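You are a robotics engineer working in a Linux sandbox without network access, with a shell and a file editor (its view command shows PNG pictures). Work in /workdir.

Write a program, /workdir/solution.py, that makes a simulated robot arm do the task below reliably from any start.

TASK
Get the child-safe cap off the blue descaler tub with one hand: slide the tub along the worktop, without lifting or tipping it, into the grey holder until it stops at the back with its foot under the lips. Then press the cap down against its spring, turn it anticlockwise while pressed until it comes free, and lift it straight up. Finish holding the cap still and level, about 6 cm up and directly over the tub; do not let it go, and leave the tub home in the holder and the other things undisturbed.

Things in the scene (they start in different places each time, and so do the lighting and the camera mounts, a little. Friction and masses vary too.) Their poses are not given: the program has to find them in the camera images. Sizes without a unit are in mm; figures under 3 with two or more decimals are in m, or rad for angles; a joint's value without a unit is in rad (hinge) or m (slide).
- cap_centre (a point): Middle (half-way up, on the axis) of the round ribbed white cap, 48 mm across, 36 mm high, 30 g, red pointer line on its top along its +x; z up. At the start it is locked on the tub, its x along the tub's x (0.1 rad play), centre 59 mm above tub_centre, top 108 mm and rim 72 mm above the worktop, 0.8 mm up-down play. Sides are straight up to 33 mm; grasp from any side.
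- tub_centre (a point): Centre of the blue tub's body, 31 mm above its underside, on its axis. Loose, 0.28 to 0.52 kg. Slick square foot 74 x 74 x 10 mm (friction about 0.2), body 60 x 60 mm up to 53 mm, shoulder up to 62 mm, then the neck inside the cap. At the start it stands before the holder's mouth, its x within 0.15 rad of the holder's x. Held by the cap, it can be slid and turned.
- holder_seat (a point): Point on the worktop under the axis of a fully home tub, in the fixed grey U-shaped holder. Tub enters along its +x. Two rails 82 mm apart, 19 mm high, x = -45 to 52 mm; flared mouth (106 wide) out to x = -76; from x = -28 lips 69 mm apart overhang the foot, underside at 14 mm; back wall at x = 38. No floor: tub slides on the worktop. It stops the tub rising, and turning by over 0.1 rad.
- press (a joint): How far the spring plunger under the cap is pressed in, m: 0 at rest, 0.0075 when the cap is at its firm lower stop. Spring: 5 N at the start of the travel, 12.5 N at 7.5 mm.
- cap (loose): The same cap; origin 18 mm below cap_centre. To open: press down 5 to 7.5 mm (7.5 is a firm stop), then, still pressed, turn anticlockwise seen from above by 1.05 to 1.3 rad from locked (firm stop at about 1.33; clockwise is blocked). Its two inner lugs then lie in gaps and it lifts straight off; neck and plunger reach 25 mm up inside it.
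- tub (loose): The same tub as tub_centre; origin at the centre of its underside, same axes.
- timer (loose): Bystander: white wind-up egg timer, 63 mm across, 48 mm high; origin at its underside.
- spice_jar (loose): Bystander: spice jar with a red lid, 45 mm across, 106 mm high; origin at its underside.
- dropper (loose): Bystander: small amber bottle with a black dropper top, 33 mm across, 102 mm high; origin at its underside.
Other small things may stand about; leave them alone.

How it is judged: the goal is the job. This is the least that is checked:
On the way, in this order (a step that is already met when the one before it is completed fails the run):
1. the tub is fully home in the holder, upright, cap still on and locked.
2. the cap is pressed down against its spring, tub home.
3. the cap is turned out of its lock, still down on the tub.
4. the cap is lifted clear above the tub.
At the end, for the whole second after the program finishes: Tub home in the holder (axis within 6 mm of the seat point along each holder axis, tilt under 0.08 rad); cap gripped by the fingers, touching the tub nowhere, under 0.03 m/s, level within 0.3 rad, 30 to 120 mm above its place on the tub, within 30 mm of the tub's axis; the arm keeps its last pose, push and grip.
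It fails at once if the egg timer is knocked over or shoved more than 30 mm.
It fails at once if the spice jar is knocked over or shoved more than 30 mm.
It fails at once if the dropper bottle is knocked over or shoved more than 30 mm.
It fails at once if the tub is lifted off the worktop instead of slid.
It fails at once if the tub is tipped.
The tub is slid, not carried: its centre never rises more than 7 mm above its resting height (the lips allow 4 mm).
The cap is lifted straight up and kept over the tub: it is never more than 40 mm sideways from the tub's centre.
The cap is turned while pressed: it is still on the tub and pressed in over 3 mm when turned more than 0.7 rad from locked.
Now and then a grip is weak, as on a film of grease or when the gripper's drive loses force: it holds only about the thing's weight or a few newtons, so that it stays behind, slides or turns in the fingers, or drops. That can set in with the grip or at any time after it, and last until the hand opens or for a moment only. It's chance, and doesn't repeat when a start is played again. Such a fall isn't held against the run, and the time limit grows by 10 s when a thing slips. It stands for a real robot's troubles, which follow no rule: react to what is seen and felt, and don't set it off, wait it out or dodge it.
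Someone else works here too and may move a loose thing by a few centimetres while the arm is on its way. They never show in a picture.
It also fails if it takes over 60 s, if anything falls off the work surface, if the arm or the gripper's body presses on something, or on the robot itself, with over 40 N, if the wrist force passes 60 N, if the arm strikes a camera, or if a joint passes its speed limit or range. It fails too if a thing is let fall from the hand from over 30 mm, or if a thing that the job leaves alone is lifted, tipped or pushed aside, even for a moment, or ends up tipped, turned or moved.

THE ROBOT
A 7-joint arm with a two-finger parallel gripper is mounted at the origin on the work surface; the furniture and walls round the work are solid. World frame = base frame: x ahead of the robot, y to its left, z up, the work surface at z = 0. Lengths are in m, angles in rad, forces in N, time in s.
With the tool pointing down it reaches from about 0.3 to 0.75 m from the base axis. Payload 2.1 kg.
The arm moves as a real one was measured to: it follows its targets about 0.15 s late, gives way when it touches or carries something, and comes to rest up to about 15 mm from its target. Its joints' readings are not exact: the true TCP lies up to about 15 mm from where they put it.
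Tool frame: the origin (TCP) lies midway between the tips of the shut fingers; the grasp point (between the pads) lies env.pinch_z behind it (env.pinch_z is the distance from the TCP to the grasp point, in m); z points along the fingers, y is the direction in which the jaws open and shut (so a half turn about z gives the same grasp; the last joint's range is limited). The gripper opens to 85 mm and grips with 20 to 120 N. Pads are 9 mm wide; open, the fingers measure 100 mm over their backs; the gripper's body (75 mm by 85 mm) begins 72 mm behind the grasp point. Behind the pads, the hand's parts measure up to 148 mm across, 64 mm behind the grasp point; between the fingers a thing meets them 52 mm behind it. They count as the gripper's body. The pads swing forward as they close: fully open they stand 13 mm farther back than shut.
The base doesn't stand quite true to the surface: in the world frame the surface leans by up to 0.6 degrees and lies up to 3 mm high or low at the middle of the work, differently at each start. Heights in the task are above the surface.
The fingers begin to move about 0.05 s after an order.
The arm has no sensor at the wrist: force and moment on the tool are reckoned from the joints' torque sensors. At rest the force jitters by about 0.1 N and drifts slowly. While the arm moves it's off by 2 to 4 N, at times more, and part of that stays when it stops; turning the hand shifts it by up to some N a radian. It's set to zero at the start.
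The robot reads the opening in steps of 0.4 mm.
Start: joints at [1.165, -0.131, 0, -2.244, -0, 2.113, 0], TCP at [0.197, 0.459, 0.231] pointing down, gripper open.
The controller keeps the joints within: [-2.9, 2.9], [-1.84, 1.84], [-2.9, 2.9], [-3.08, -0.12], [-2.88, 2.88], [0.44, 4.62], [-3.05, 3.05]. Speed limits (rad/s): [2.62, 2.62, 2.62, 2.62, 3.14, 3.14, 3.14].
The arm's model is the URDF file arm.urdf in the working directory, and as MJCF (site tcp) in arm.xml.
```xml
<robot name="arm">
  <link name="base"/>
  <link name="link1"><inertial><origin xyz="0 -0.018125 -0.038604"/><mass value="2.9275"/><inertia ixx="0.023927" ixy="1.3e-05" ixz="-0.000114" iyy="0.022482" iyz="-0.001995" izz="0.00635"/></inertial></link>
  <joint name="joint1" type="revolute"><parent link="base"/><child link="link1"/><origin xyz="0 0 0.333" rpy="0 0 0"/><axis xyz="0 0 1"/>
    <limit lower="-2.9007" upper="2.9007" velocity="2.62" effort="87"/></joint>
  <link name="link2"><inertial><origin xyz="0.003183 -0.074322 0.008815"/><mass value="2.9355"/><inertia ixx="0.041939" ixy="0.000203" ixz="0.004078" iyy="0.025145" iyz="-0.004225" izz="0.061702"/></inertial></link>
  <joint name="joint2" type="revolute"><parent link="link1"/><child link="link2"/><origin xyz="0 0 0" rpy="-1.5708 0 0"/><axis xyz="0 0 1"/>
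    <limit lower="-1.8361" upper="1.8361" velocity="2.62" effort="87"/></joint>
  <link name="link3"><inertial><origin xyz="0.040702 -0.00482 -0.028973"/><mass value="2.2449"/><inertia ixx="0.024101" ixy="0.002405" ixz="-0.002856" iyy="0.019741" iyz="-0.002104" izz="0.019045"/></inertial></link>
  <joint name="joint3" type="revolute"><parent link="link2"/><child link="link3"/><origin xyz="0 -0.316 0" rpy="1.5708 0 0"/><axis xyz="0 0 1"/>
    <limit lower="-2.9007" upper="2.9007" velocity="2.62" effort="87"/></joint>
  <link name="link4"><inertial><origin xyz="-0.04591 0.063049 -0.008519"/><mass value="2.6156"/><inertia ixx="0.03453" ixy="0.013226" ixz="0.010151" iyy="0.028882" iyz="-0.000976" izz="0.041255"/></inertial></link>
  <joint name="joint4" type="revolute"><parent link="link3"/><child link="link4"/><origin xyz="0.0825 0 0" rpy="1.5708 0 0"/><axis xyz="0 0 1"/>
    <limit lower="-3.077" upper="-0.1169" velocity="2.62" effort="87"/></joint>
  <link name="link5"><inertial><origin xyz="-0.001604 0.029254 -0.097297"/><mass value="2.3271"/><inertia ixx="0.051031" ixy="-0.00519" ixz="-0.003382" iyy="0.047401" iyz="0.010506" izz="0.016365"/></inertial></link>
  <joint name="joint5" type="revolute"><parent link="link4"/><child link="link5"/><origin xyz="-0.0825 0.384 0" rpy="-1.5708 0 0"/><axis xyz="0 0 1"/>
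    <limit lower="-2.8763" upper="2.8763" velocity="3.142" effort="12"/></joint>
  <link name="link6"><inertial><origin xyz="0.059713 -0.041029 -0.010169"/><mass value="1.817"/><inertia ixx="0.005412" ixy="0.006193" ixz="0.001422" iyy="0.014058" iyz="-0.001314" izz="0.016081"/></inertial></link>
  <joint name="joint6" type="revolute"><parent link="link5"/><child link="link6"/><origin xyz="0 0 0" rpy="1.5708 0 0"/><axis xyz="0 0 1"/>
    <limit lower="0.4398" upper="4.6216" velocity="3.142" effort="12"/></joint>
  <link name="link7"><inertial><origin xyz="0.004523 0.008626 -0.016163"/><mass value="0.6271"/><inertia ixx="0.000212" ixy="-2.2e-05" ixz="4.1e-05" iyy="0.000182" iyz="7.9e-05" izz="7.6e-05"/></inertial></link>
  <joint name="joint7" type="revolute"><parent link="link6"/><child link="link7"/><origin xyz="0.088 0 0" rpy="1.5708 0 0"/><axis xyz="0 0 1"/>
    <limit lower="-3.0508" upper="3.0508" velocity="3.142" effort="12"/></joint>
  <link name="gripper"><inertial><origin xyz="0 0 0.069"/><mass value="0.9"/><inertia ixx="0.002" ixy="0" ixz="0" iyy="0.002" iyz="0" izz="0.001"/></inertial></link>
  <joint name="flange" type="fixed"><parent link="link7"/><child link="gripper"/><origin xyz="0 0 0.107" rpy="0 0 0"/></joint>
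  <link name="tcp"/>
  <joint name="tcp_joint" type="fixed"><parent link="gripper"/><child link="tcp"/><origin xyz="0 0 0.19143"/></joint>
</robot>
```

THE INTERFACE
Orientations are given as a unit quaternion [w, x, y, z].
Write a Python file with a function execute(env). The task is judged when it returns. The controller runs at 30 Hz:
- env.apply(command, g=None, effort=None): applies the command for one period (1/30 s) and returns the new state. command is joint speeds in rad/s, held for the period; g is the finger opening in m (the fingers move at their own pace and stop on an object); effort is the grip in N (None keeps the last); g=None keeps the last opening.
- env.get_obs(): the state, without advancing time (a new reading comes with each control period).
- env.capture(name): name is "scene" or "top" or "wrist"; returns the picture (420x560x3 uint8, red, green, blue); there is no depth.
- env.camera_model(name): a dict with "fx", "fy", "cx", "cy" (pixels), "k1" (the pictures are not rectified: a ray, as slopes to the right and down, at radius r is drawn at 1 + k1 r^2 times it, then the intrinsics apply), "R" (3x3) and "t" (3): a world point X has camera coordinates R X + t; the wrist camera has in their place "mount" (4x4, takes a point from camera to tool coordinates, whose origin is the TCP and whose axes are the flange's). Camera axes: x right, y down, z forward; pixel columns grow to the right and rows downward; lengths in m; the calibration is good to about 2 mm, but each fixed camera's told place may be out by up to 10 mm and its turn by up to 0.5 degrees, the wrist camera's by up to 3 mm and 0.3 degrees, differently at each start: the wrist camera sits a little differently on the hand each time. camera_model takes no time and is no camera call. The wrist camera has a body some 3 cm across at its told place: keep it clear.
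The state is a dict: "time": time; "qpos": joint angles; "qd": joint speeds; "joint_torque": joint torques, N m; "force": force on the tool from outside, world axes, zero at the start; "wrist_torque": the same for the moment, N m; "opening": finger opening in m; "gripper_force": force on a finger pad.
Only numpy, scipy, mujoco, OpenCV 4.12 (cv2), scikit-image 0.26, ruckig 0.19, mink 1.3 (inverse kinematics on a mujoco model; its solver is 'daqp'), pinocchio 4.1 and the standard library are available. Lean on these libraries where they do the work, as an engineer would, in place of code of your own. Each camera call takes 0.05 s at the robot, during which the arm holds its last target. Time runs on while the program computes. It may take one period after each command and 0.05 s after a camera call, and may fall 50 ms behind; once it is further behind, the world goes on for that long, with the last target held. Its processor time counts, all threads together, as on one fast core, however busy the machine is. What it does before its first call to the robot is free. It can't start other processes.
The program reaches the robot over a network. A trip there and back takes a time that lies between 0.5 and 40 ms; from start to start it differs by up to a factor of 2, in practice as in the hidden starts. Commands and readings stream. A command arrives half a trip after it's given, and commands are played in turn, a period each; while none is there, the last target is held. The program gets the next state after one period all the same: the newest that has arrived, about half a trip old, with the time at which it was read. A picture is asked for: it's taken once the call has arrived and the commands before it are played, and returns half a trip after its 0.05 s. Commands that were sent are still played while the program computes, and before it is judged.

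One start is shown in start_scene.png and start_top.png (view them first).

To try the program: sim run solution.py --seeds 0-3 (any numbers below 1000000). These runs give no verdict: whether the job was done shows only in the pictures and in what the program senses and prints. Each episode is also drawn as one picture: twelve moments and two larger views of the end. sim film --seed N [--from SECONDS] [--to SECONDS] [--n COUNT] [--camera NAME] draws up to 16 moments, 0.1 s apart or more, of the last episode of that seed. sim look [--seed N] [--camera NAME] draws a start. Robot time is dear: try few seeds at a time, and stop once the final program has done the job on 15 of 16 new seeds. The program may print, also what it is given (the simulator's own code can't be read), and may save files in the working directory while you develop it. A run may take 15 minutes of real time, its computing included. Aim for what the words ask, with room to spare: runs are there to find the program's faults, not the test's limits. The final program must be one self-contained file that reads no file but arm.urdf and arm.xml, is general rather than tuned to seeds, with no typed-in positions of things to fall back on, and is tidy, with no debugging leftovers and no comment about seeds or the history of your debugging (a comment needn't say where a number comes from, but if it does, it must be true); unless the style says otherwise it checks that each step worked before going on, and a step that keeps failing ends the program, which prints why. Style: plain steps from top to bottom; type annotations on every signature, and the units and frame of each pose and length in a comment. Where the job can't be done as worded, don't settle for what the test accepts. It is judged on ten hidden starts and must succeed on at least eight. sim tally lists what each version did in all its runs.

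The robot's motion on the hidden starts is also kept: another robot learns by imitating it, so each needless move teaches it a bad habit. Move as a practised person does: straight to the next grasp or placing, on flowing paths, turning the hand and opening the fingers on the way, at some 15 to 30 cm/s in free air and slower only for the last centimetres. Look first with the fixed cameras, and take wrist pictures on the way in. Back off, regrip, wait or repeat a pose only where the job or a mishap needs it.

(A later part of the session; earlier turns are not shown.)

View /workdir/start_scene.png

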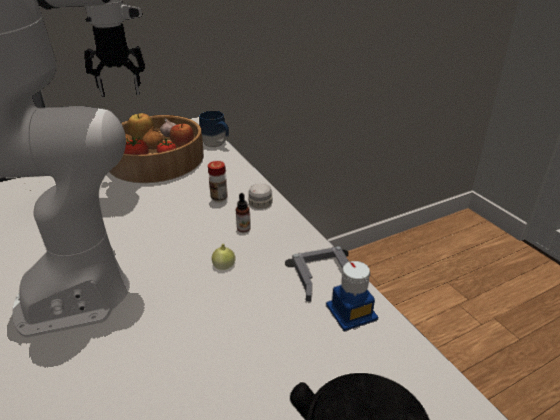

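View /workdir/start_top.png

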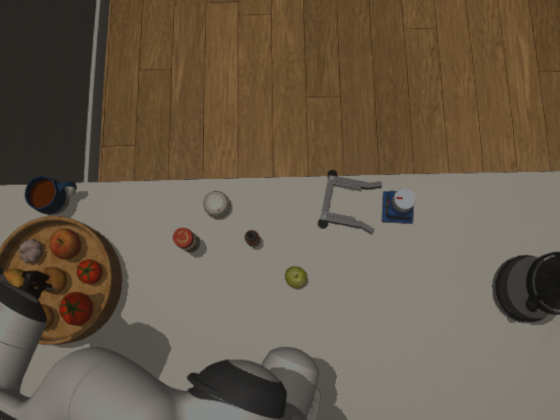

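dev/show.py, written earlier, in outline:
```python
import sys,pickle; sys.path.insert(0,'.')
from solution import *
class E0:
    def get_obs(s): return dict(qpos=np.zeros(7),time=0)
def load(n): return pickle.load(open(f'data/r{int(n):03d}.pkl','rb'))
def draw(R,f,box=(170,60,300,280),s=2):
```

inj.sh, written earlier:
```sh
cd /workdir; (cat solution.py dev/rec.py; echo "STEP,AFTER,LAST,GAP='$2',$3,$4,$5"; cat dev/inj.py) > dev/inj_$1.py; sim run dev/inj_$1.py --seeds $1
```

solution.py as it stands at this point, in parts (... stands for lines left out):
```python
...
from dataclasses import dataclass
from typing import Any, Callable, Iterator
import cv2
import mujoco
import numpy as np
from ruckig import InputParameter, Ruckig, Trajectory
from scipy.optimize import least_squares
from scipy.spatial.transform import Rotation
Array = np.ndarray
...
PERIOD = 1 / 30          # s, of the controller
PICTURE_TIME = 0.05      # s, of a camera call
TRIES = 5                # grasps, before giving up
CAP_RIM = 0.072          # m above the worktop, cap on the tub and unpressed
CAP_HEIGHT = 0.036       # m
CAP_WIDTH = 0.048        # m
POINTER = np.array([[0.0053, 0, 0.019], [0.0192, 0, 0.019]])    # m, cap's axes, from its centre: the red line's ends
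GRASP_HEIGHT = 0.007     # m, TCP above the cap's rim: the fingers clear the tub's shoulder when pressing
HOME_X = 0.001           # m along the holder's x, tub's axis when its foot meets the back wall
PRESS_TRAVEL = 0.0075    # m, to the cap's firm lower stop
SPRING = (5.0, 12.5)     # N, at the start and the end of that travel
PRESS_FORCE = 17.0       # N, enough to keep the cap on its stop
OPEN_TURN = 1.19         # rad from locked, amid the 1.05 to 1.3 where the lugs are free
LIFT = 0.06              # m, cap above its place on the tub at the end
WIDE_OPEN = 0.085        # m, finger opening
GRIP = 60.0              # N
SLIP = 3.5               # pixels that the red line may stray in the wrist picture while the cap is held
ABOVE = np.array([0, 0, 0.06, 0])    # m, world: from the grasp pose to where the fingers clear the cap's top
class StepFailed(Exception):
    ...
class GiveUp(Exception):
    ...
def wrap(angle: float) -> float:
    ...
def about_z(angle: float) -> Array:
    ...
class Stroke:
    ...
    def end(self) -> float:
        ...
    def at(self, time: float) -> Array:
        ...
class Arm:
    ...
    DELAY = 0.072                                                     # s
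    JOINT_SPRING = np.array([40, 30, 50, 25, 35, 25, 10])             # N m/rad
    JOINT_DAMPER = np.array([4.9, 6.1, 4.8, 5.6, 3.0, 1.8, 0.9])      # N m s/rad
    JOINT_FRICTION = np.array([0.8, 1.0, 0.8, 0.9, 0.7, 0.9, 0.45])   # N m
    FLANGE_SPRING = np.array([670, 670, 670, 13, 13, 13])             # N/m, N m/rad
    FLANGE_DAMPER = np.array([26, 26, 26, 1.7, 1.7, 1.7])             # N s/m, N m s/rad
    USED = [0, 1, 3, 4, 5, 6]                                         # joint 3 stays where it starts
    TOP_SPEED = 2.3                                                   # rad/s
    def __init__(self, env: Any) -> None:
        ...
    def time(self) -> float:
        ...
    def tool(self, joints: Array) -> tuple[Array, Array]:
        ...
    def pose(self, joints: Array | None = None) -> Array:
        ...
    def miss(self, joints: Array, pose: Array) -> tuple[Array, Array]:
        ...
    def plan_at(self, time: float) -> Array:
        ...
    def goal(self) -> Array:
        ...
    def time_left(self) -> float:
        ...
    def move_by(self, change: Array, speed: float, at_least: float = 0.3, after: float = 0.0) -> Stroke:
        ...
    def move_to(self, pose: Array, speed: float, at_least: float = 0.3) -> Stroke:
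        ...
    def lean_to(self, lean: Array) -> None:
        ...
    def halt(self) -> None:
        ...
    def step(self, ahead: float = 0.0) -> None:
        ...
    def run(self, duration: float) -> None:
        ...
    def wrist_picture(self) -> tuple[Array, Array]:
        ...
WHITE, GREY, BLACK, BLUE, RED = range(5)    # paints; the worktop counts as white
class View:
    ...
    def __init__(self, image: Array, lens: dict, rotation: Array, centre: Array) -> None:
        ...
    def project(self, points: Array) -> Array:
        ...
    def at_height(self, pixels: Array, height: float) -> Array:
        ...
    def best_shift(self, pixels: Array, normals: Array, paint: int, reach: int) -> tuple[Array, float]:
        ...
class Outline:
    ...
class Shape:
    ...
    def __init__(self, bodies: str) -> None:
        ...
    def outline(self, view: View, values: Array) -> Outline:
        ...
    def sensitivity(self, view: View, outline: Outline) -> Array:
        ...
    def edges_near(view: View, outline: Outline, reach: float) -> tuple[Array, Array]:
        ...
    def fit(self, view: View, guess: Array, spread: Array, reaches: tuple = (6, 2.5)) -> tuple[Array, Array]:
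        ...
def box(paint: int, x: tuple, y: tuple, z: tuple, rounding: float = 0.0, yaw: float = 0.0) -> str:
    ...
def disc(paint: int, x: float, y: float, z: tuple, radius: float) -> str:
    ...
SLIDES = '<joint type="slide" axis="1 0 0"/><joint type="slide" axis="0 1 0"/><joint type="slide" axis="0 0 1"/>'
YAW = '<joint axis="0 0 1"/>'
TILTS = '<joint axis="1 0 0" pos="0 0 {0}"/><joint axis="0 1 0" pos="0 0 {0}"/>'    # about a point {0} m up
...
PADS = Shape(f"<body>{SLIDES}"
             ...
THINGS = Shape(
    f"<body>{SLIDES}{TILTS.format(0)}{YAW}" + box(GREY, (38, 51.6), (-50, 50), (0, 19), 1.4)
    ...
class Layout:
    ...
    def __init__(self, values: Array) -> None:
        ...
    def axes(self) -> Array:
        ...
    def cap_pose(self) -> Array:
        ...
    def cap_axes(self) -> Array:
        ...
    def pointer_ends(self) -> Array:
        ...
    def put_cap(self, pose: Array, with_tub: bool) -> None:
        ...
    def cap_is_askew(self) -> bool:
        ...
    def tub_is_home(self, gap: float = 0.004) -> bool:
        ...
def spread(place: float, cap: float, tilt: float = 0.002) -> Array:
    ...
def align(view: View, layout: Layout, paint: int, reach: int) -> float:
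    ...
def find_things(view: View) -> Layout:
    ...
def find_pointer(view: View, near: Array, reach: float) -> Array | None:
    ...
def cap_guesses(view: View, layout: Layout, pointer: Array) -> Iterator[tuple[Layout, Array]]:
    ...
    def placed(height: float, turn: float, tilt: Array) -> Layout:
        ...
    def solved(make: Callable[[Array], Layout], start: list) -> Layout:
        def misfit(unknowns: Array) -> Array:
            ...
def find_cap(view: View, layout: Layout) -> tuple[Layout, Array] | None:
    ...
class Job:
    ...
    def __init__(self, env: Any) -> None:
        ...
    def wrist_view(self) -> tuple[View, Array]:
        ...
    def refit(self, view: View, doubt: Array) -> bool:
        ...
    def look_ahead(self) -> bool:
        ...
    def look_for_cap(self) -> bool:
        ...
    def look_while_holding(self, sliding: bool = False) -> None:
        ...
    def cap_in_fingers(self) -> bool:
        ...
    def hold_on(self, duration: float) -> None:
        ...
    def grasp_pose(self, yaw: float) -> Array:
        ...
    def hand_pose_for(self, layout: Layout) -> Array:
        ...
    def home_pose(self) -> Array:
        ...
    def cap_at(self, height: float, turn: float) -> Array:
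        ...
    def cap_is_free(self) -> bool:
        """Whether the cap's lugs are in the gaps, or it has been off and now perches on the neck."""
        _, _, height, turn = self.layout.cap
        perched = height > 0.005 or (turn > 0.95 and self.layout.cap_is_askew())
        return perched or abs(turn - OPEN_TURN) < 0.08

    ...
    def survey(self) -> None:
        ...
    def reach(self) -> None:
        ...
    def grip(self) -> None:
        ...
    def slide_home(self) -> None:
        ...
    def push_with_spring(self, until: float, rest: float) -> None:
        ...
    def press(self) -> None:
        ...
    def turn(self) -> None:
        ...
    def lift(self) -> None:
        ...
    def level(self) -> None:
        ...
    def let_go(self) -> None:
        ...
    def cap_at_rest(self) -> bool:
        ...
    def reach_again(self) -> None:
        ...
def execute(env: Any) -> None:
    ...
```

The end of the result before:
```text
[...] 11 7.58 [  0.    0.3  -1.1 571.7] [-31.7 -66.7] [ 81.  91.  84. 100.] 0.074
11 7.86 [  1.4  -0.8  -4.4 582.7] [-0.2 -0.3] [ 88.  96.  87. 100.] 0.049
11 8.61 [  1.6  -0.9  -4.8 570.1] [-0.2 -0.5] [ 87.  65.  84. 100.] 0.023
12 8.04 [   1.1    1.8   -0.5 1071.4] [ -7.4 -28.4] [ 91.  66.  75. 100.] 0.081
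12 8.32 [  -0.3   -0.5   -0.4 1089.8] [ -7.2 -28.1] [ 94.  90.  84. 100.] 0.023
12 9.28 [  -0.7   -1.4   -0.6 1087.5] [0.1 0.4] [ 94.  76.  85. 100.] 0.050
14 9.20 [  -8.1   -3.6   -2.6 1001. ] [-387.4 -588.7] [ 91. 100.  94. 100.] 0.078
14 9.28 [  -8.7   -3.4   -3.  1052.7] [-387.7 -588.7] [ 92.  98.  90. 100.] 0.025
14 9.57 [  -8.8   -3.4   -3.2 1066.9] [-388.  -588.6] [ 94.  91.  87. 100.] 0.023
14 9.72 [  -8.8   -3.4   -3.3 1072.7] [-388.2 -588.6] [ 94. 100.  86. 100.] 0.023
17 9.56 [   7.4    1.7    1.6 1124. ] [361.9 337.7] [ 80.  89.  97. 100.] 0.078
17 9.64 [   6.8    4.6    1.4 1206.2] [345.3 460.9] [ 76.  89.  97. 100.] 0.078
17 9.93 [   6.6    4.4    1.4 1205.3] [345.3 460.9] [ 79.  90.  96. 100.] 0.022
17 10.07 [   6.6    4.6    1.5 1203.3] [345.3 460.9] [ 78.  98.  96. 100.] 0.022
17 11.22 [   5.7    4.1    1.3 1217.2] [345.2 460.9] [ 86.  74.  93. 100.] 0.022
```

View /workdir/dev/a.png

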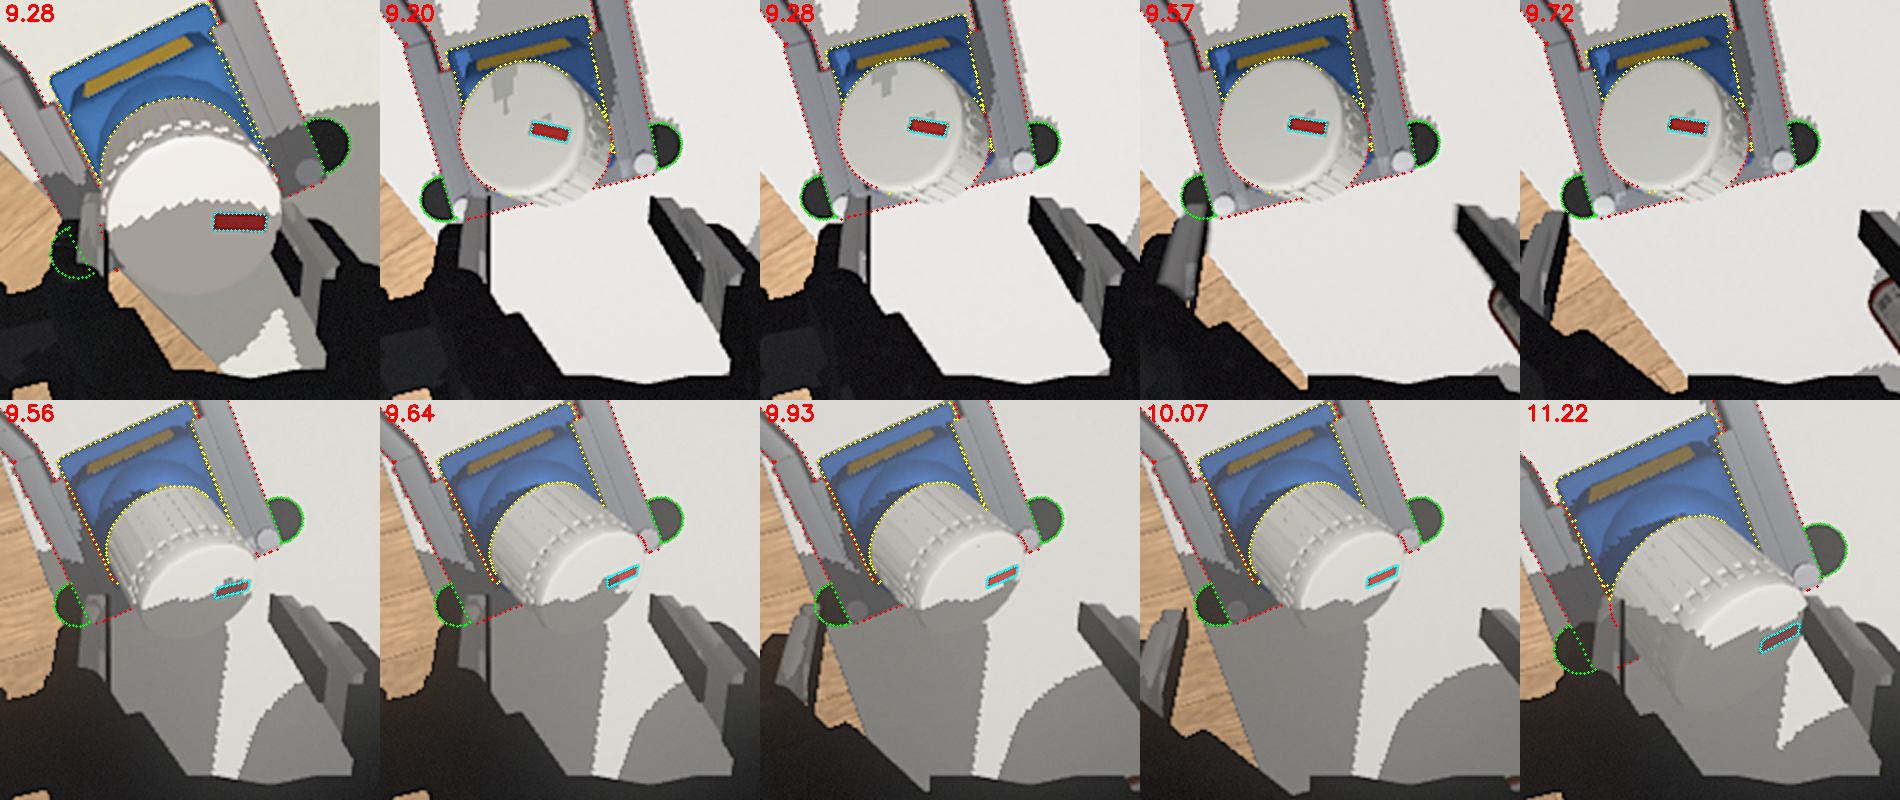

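```bash
cd /workdir; python - <<'E'
s=open('solution.py').read()
a="perched = height > 0.005 or (turn > 0.95 and self.layout.cap_is_askew())"
assert a in s
s=s.replace(a,"perched = height > 0.005 or np.linalg.norm(self.layout.tilt) > (0.11 if turn > 0.95 else 0.25)")
open('solution.py','w').write(s)
E
python - <<'E'
import sys; sys.path.insert(0,'dev')
from show import *
q0=load(9)['log'][-1][0]['qpos']; p=A.pose(q0); Q=[]
for a in np.arange(0,6.28,.785):
    q=q0.copy()
    for l in np.linspace(0,.7,30):
        for _ in range(3):
            e,J=A.miss(q,np.r_[p,l*np.cos(a),l*np.sin(a)]); q[A.USED]+=np.linalg.solve(J[:,A.USED],e)
    Q.append(q)
print(np.round(np.min(Q,0),2).tolist(),np.round(np.max(Q,0),2).tolist())
E
cat > dev/mv.py <<'E'


_exec2=execute
def execute(env):
    la=Job.look_ahead; sh=Job.slide_home; st={}
    def look(s):
        if 'off' in st: s.layout.tub[:2]-=st.pop('off')
        r=la(s)
        if s.arm.time<3.2: st['off']=np.array([-.025,.02]); s.layout.tub[:2]+=st['off']
        else: 
            if 'j' not in st: st['j']=1; s.layout.tub[:2]+=[-.025,.02]; r=la(s)
        return r
    def slide(s):
        if 'd' not in st:
            st['d']=1; s.arm.move_by(np.r_[s.layout.axes@[-.122-s.layout.tub[0],.035-s.layout.tub[1],0],.15],.06); s.hold_on(s.arm.time_left); s.look_while_holding(True); raise StepFailed('test shift')
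        sh(s)
    Job.look_ahead=look; Job.slide_home=slide
    _exec2(env)
E
cat solution.py dev/rec.py dev/mv.py > dev/mv_t.py; sim run dev/mv_t.py --seeds 15;  bash dev/inj.sh 11 lift 0.9 99 0.049;  bash dev/inj.sh 16 turn 1.3 0.15 0.0485
```

```text
[-0.56, -0.27, -0.0, -2.8, -1.54, 1.48, -3.31] [0.1, 0.48, -0.0, -1.69, 2.11, 3.05, 0.15]
seed 15: ran (14.86 s, 0.13 s of it while the program computed)
  peaks (forces smoothed over 0.04 s; joint_speed as a share of its limit): {'wrist_N': 17.93, 'joint_speed': 0.52}
  printed:
    Mishap: test shift.
    Done: the cap is off and held over the tub.
    data/r018.pkl survey@0.0 reach@0.3 grip@4.7 slide_home@5.1 slide_home FAILED test shift@6.6 let_go@6.6 reach_again@6.9 grip@7.1 slide_home@8.0 press@10.0 turn@10.6 lift@12.1 end 13.6
seed 15 drawn, picture: /workdir/pics/film_19_15.png
1 run
seed 11: ran (15.29 s, 0.22 s of it while the program computed)
  peaks (forces smoothed over 0.04 s; joint_speed as a share of its limit): {'wrist_N': 22.07, 'joint_speed': 0.51}
  printed:
    Mishap: the cap slipped in the fingers.
    Done: the cap is off and held over the tub.
    data/r019.pkl survey@0.0 reach@0.3 grip@3.7 slide_home@4.2 press@5.8 turn@6.5 lift@8.0 lift FAILED the cap slipped in the fingers@9.2 let_go@9.2 reach_again@9.5 grip@9.8 press@11.0 turn@11.7 lift@12.3 end 14.0
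seed 11 drawn, picture: /workdir/pics/film_20_11.png
1 run
seed 16: ran (12.43 s, 0.29 s of it while the program computed)
  peaks (forces smoothed over 0.04 s; joint_speed as a share of its limit): {'wrist_N': 20.94, 'joint_speed': 0.51}
  printed:
    Mishap: the cap slipped in the fingers.
    Done: the cap is off and held over the tub.
    data/r020.pkl survey@0.0 reach@0.3 grip@3.8 slide_home@4.3 press@6.0 turn@6.7 turn FAILED the cap slipped in the fingers@8.2 let_go@8.2 reach_again@8.6 grip@8.8 lift@9.6 end 11.1
seed 16 drawn, picture: /workdir/pics/film_21_16.png
1 run
```

```bash
cd /workdir; python dev/show.py 18 4 | awk '($1>2.3&&$1<5)||($1>7.9&&$1<10.1)' | cut -c1-165; python dev/show.py 19 0 | awk '$1>9'| cut -c1-165;python dev/show.py 20 3 | awk '$1>7.9&&$1<10'| cut -c1-165
```

```text
2.33    FIT seat[ 448.1 -120.9   -2. ] ang[  -0.5   -4.5 1223.7] tub[-137.5   -9.5   -0.1  -73.9] cap[-0.   0.1 -0.1 91.  -0.  -0. ] [ 72  28  65 100]
2.46 [357.  -69.4 159.4  -2. ] err[-0.6  0.9 -0.2  0.3  1.8  2.8] v29 F[ 0.1 -1.   1.2] op85.1 gf0 push-0
2.56    FIT seat[ 446.2 -114.8    4.1] ang[  -1.    -8.1 1223.4] tub[-137.8   -8.9   -0.1  -65.4] cap[ -0.    0.1  -0.1 158.2  -0.1  -0. ] [72 85 65 97]
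2.64 [ 371.5 -122.7  151.5 -116.7] err[-0.6 -0.6  0.5 -0.2 -0.6  2.2] v38 F[-0.5  0.7  1.7] op85.1 gf0 push-0
2.77    FIT seat[ 443.5 -114.7    5.2] ang[   0.5   -9.6 1213.9] tub[-130.4  -12.1   -0.   -49.8] cap[ -0.    0.   -0.  227.9  -0.1   0. ] [86 74 50 59]
2.77 [ 377.6 -170.7  146.3 -199.2] err[-0.  -0.3  0.5 -0.9 -1.7  1.1] v37 F[-0.4  0.7  1.8] op85.1 gf0 push-0
2.96 [ 380.6 -230.9  142.4 -297.1] err[-0.4 -1.2 -0.3 -0.8 -1.2 -0.4] v24 F[-1.5 -1.6  2.5] op85.1 gf0 push-0
2.99    FIT seat[ 443.7 -114.9    2.8] ang[   1.5  -12.3 1212.2] tub[-130.4  -10.2   -0.   -47.2] cap[-0.1  0.1 -0.  84.2  0.1  0. ] [84 64 71 85]
3.14 [ 382.4 -256.   130.8 -339.3] err[-2.  -1.6  0.2 -0.7 -1.  -2.1] v11 F[ 0.8 -2.9  2. ] op85.1 gf0 push-0
3.21    FIT seat[ 442.6 -114.2    1.8] ang[  -2.6  -13.6 1213.6] tub[-129.4   -9.5   -0.   -42.9] cap[ 0.2 -0.   0.  35.1  0.1 -0. ] [ 89  93  86 100]
3.29    FIT seat[ 442.7 -113.7    1.8] ang[  -4.2  -14.9 1214.7] tub[-129.8   -9.5   -0.1  -43.2] cap[ 0.2 -0.   0.  31.4  0.  -0.1] [ 78  82  81 100]
3.38 [ 380.8 -258.4  102.6 -345.6] err[-1.6  1.2 -0.  -0.8 -1.1  0.4] v12 F[-0.1 -2.4  2.5] op85.1 gf0 push-0
3.51    FIT seat[ 443.  -113.3    2.7] ang[  -4.9  -17.8 1213.7] tub[-129.9   -9.6   -0.2  -40.3] cap[  0.    0.1  -0.1 140.8  -0.1  -0. ] [90 96 72 88]
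3.51 [ 380.4 -257.9   91.4 -345.1] err[-1.3  0.8 -1.9 -1.7 -2.5 -0.1] v3 F[-1.4 -0.7 11.8] op85.1 gf5 push-0
3.70 [ 384.  -256.5   95.9 -341.5] err[-0.6  2.5 -4.7  3.3  5.  -3.8] v6 F[-3.9 -2.9  0.3] op85.1 gf0 push-0
3.73    FIT seat[ 443.3 -112.8    3.6] ang[  -5.7  -13.2 1213.2] tub[-128.3  -10.8    0.   -74.5] cap[  0.1  -0.1   0.1 -32.3   0.   -0.2] [ 89  98  83 100]
3.88 [ 393.  -246.7  108.7 -343.1] err[ 0.1 -0.1  4.9  0.3  0.5 -2.2] v13 F[-1.3 -2.  -1.2] op85.1 gf0 push-0
3.95    FIT seat[ 443.5 -113.8    3.9] ang[  -4.4  -14.2 1212.7] tub[-127.9  -11.3   -0.2  -67.7] cap[ -0.1   0.1  -0.  -77.    0.1  -0.2] [76 77 83 59]
4.07 [ 406.  -240.1  127.8 -343.7] err[-2.5  0.9  4.5 -0.6 -1.  -1.5] v9 F[ 0.2 -2.6  0.6] op85.1 gf0 push-0
4.17    FIT seat[ 442.3 -114.     3.5] ang[  -5.2  -14.3 1212.8] tub[-128.3  -10.9   -0.1  -69.4] cap[ 0.2 -0.   0.  -9.9 -0.1 -0.4] [ 97  97  89 100]
4.25 [ 408.1 -238.1  125.6 -344.4] err[-0.2  1.1 -0.2 -1.7 -2.8 -0.9] v9 F[-1.4 -1.7  2.3] op85.1 gf0 push-0
4.38    FIT seat[ 442.6 -113.7    2.2] ang[  -5.9  -14.6 1213.6] tub[-128.6  -10.9   -0.1  -68.6] cap[  0.2  -0.    0.  -11.4  -0.2  -0.5] [ 94  90  88 100]
4.38 [ 407.  -237.5  112.  -344.4] err[ 0.8  0.2 -2.  -0.9 -1.5 -0.9] v11 F[-0.2 -1.9  3.8] op85.1 gf0 push-0
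4.57 [ 406.3 -237.    91.9 -344.4] err[ 0.3 -0.4 -1.1  0.2  0.3 -0.9] v9 F[-0.2 -1.6  0.7] op85.1 gf0 push-0
4.60    FIT seat[ 442.9 -113.3    2.2] ang[  -6.   -15.2 1214.2] tub[-128.6  -10.9   -0.1  -68.6] cap[  0.2  -0.1   0.  -15.3  -0.3  -0.6] [ 90  98  86 100]
4.66 == grip
4.76 [ 407.1 -237.5   81.3 -344.4] err[-0.1  0.2  0.5 -0.4 -0.6 -0.9] v2 F[ 1.2 -1.3  1.2] op78.9 gf0 push-0
4.89 [ 406.9 -237.4   80.6 -344.4] err[ 0.2  0.3  0.7 -0.8 -1.4 -0.9] v0 F[ 1.  -0.6  1.3] op59.0 gf0 push-0
7.91    FIT seat[ 443.3 -113.6    4.4] ang[  -2.6  -17.1 1213.7] tub[-121.7   33.4   -0.3   95.9] cap[-0.6  0.9  0.  -4.3 -0.7  0.3] [ 95  62  83 100]
7.97 == slide_home
8.00 [ 367.7 -214.7   82.4 -199. ] err[-0.6 -0.7 -0.3  1.1  1.8  0.9] v0 F[-1.2 -0.8  0.1] op45.6 gf62 push-0
8.13 [ 367.6 -214.8   82.4 -199.3] err[-0.4 -0.7 -0.3  1.1  1.8  0.7] v0 F[-0.7 -0.9  0.5] op45.6 gf62 push-0
8.27    FIT seat[ 443.4 -113.6    4.2] ang[  -1.5  -15.1 1213.6] tub[-121.9   32.9   -0.    92.3] cap[-0.9  0.3  0.2 -6.9 -0.9  0.4] [ 94  58  83 100]
8.27 [ 368.6 -215.4   82.4 -200. ] err[ 0.7 -0.9 -0.2  0.7  1.3 -4.5] v1 F[-2.4  0.5  2.6] op45.6 gf62 push-0
8.45 [ 375.  -219.1   82.3 -222.7] err[ 3.  -0.4 -0.1 -1.7 -2.9 -6.6] v6 F[-2.5 -0.8  0. ] op45.6 gf62 push-0
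8.58 [ 384.5 -222.6   82.4 -247.7] err[ 2.5  0.4 -0.3 -0.7 -1.3 -4.8] v8 F[-2.5 -0.5  1.8] op45.6 gf62 push-0
8.62    FIT seat[ 444.6 -113.5    3.9] ang[  -1.6  -13.  1210.5] tub[-123.5   14.6    0.    -0. ] cap[-0.5 -0.5  0.4 36.7 -1.2  0.5] [ 86  59  82 100]
8.77 [ 399.5 -218.    82.7 -275. ] err[ 0.3  0.6 -0.5  1.2  2.1 -4. ] v9 F[-1.5 -4.2  2.3] op45.6 gf62 push-0
8.90 [ 407.9 -206.6   82.8 -285. ] err[ 0.2  2.1 -0.6  1.7  3.2 -2.8] v13 F[-1.7 -4.5 -0.2] op45.6 gf62 push-0
8.97    FIT seat[ 443.3 -112.3    4.5] ang[  -7.9  -12.8 1213.7] tub[-95.   -1.5  -0.   22.8] cap[ 0.7 -0.3  0.4  9.9 -1.4  0.4] [ 78  59  79 100]
9.08 [ 419.2 -182.7   82.8 -289.4] err[-0.9  1.9 -0.8  1.5  3.3 -1.2] v15 F[-0.2 -3.6  0.7] op45.6 gf62 push-0
9.22 [ 426.3 -165.1   82.8 -290.9] err[-1.7  2.  -0.7  1.3  3.3 -1.4] v14 F[-1.3 -4.8  2.6] op45.6 gf62 push-0
9.32    FIT seat[ 443.4 -111.3    3.8] ang[  -9.2  -12.9 1212.8] tub[-45.4  -3.3  -0.2   1. ] cap[ 1.3 -0.1  0.3  2.5 -1.6  0.3] [ 66  49  84 100]
9.40 [ 434.3 -139.3   82.9 -300.9] err[-1.6  1.4 -0.4  1.1  3.2 -1. ] v16 F[-1.6 -6.3  3.6] op45.6 gf62 push-0
9.53 [ 439.5 -122.7   83.1 -303.2] err[-1.   1.2 -0.4  1.   3.6 -0.5] v11 F[-0.  -3.5  2.8] op45.6 gf62 push-0
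9.67 [ 442.8 -111.    83.2 -302.6] err[-0.2  0.9 -0.9  1.   3.9 -0.2] v7 F[-2.3 -3.8  0.2] op45.6 gf62 push-0
9.80 [ 444.4 -106.5   83.6 -302.3] err[-0.2  0.9 -1.6  1.   4.1 -0. ] v0 F[-3.  -6.5  3.5] op45.6 gf62 push-0
9.90    FIT seat[ 443.2 -111.6    4.8] ang[ -11.6  -12.6 1215.6] tub[ 0.7 -0.6 -0.1  3. ] cap[ 1.9 -0.   0.3 -8.4 -1.8  0.2] [ 84  94  86 100]
9.96 == press
9.99 [ 444.3 -106.6   83.6 -302.5] err[-0.   1.3 -1.5  1.   3.9  0.2] v0 F[-2.5 -5.8  2.7] op45.6 gf62 push-6
mount [-3.5 -0.1  1.3] [ -75.9   25.6 -172.1]
9.22 == lift FAILED the cap slipped in the fingers
9.22 == let_go
9.26    FIT seat[ 423.9 -155.7    2.7] ang[ -10.7   -7.3 1205.6] tub[ 1.4  0.2 -0.4  1.7] cap[   1.4    0.2   53.8 1227.8   -2.    -2.4] [88 98 71  0]
9.26    FIT seat[ 423.9 -155.7    2.6] ang[ -11.    -6.9 1205.5] tub[ 1.4  0.2 -0.4  1.6] cap[   0.6   -0.4   -9.9 1125.6   -0.1   -0.1] [ 91  98  80 100]
9.52 == reach_again
9.55    FIT seat[ 423.9 -155.7    2.7] ang[ -13.2   -6.6 1206. ] tub[ 1.3  0.1 -0.4  0.6] cap[   0.5   -0.1   -9.7 1065.9    0.2   -0.1] [98 89 97 82]
9.70    FIT seat[ 423.9 -155.7    2.6] ang[ -15.3   -5.9 1205.7] tub[ 1.3  0.1 -0.4  1.7] cap[   0.3   -0.    -9.5 1066.6    0.4   -0.1] [97 98 97 85]
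9.75 == grip
10.98    FIT seat[ 424.8 -154.7    2.3] ang[ -16.7   -6.4 1206.8] tub[ 1.2  0.2 -0.2  2.7] cap[   1.2    1.3   -8.4 1000.6    0.6    0. ] [86 93 79 76]
10.98    FIT seat[ 424.8 -154.7    2.1] ang[ -14.5   -5.8 1206.9] tub[ 1.2  0.4 -0.5  1.7] cap[  -0.3    0.9   -2.9 1088.     0.2   -0.2] [ 86  95  81 100]
11.03 == press
11.67    FIT seat[ 424.2 -154.4    1.7] ang[ -14.    -4.6 1207.4] tub[ 1.1  0.2 -0.1  1.4] cap[  -0.2    1.1   -9.8 1080.7    0.4   -0.5] [ 89  82  77 100]
11.72 == turn
11.95    FIT seat[ 424.2 -154.4    1.6] ang[ -13.4   -3.9 1209.4] tub[ 1.1  0.3 -0.1  0.8] cap[  -0.2    1.2  -10.  1094.6    0.6   -0.7] [ 88  84  75 100]
12.27    FIT seat[ 424.2 -154.4    1.9] ang[ -12.9   -3.5 1209. ] tub[ 1.1  0.2 -0.   0.8] cap[  -0.4    1.6  -10.2 1193.4    0.8   -0.8] [ 89  87  80 100]
12.32 == lift
12.86    FIT seat[ 424.8 -154.7    2.7] ang[ -12.2   -4.2 1207.2] tub[ 1.1  0.6 -0.2  1.6] cap[  -0.4   -0.5    5.7 1217.8    0.7   -1. ] [ 90  85  80 100]
13.07    FIT seat[ 424.4 -154.9    2.7] ang[ -13.4   -4.  1206.8] tub[ 1.1  0.4 -0.1  1.5] cap[  -0.3    0.1   22.8 1213.1    0.7   -1.1] [ 87  94  81 100]
13.29    FIT seat[ 424.3 -155.2    2.7] ang[ -14.8   -3.7 1206.4] tub[ 1.2  0.4 -0.1  2.7] cap[  -0.3   -0.3   39.5 1211.7    0.7   -1.3] [ 83  95  76 100]
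13.51    FIT seat[ 424.  -155.5    2.6] ang[ -16.2   -3.2 1206. ] tub[ 1.2  0.3 -0.1  2.4] cap[  -0.4   -0.5   54.  1210.8    0.7   -1.4] [ 82 100  69 100]
13.72    FIT seat[ 424.  -155.6    2.3] ang[ -17.4   -3.6 1206.1] tub[ 1.2  0.3 -0.1  2.4] cap[  -0.4   -0.2   58.6 1211.3    0.7   -1.6] [ 83  98  69 100]
13.94    FIT seat[ 424.  -155.6    2.2] ang[ -17.7   -3.9 1205.8] tub[ 1.2  0.3 -0.1  2.5] cap[  -0.5   -0.3   58.9 1214.8    0.7   -1.8] [ 84  98  69 100]
7.97 [ 440.3 -161.4   81.   848.2] err[ 0.7 -1.3  1.1 -1.2 -3.4  5.1] v0 F[-2.5  0.7 22.3] op45.6 gf64 push-17
8.07 [ 440.3 -161.4   81.   871.2] err[ 0.8 -1.4  1.1 -1.2 -3.5  3.7] v1 F[ 1.8 -1.5 13.6] op46.0 gf61 push-17
8.15 == turn FAILED the cap slipped in the fingers
8.15 == let_go
8.18    FIT seat[ 439.7 -164.3   10. ] ang[ -13.3  -11.2 1381.9] tub[ 1.4 -1.5 -0.1  3.5] cap[   2.7    2.1   -8.4 1188.6   -1.    -0.7] [84 52 45  0]
8.18    FIT seat[ 439.7 -164.3   10. ] ang[ -12.   -11.2 1381.9] tub[ 1.3  2.  -0.2 -1.2] cap[   0.2   -0.1    0.7 1162.7   -0.    -0.2] [ 90  52  54 100]
8.18    FIT seat[ 439.7 -164.3    9.9] ang[ -12.1  -11.8 1381.9] tub[ 1.3 -0.1 -0.2  1.8] cap[   0.5    2.3    0.6 1157.9  -18.1  -46. ] [ 94  52  52 100]
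8.18    FIT seat[ 439.7 -164.3    9.9] ang[ -12.4  -11.7 1381.9] tub[ 1.3 -0.1 -0.2  1.2] cap[  -1.     2.2    3.8 1167.3  -47.8  -59.3] [ 89  52  53 100]
8.18    FIT seat[ 439.7 -164.3    9.9] ang[ -12.3  -11.8 1382. ] tub[ 1.3 -0.2 -0.2  1. ] cap[  -2.8    2.2    7.6 1164.3  -84.5  -78.5] [94 52 54 97]
8.18    FIT seat[ 439.7 -164.3    9.9] ang[ -11.6  -10.4 1382. ] tub[ 1.4 -0.5 -0.2  6. ] cap[  -4.8    1.    14.4 1099.9 -254.2  -68.9] [80 52 48 65]
8.35 [ 437.  -160.4   75.2  871.7] err[ 1.  -0.2  3.  -1.5 -4.3 -1.6] v5 F[-3.3 -0.4  4.8] op46.3 gf61 push-0
8.45 [ 437.2 -160.4   78.4  871.8] err[ 0.8 -0.2 -0.1  0.9  2.2 -1.7] v2 F[-4.4  0.7 -1.9] op57.2 gf0 push-0
8.55 == reach_again
8.55 [ 437.4 -160.2   79.   872.2] err[ 0.7 -0.4 -0.7  1.3  3.3 -2.1] v0 F[-2.8 -0.1 -1.6] op72.4 gf0 push-0
8.58    FIT seat[ 440.  -164.4   10. ] ang[ -11.9  -10.7 1381.7] tub[ 1.4  2.3 -0.4  0.6] cap[   0.7    0.2    0.2 1186.9   -0.2   -0.4] [ 86  98  85 100]
8.71 [ 436.8 -160.    77.8  872.2] err[ 1.3 -0.6  0.4  0.4  1.  -2.1] v1 F[-2.7 -0.2 -0.2] op85.1 gf0 push-0
8.74    FIT seat[ 440.  -164.4   10.1] ang[ -12.3   -9.9 1381.5] tub[ 1.3  2.3 -0.5  1.2] cap[   0.9    0.3   -0.2 1181.6   -0.3   -0.7] [ 91  98  88 100]
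8.79 == grip
8.86 [ 436.6 -159.9   77.5  872.2] err[ 1.5 -0.7  0.8  0.2  0.3 -2.1] v0 F[-1.3 -0.4  0.8] op85.1 gf0 push-0
8.96 [ 436.7 -160.    77.5  872.2] err[ 1.3 -0.7  1.   0.2  0.5 -2.1] v0 F[-1.1 -0.7  0.3] op85.1 gf0 push-0
9.06 [ 437.5 -160.3   79.2  872.2] err[ 0.3 -0.4  1.6  1.4  3.6 -2.1] v3 F[-1.2  0.5 -1.6] op85.1 gf0 push-0
9.16 [ 437.9 -160.4   82.6  872.2] err[-0.4 -0.4  1.9  2.   5.4 -2.1] v4 F[-0.9 -0.7 -0.1] op85.1 gf0 push-0
9.26 [ 437.6 -160.3   85.7  872.2] err[-0.4 -0.5  1.8  1.7  4.5 -2.1] v2 F[-1.1  0.2 -0.6] op83.6 gf0 push-0
9.36 [ 437.6 -160.3   87.2  872.2] err[-0.5 -0.6  1.1  1.4  3.9 -2.1] v1 F[-0.3 -0.3  0.2] op69.1 gf0 push-0
9.46 [ 437.7 -160.3   87.4  872.2] err[-0.6 -0.5  0.9  1.4  3.8 -2.1] v0 F[-1.  -0.1 -0.7] op53.9 gf0 push-0
9.56    FIT seat[ 439.9 -164.6   10.3] ang[ -12.   -10.2 1381.6] tub[ 1.4  2.3 -0.7  1.4] cap[   0.9    0.3   -0.4 1172.6   -0.4   -0.8] [ 88  53  84 100]
9.56 [ 437.7 -160.3   88.   872.2] err[-0.6 -0.5  0.3  1.2  3.3 -2.1] v2 F[-2.8  0.   3.4] op45.6 gf62 push-0
9.61 == lift
9.71 [ 437.6 -160.3   88.5  872.2] err[-0.5 -0.6 -0.2  1.1  3.1 -2.1] v0 F[-2.1 -0.5 -0.8] op45.6 gf62 push-0
9.78    FIT seat[ 439.9 -164.6   10.2] ang[ -11.6  -10.9 1381.6] tub[ 1.3  2.3 -0.2  0.7] cap[   0.9    0.3   -0.1 1175.3   -0.5   -1. ] [ 88  53  84 100]
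9.86 [ 437.3 -160.2   88.8  872.2] err[-0.2 -0.7  0.6  0.8  2.2 -2.1] v1 F[-1.7 -1.2 -0.7] op45.6 gf62 push-0
9.96 [ 437.2 -160.1   91.5  872.2] err[-0.1 -0.7  1.   0.8  2.2 -2.1] v4 F[-1.4 -1.  -1.8] op45.6 gf62 push-0
9.99    FIT seat[ 439.9 -164.7   10.4] ang[ -11.9  -11.1 1381.1] tub[ 1.3  2.3 -0.1  1.3] cap[   1.1    0.7    4.1 1172.1   -0.6   -1.2] [ 89  63  89 100]
```

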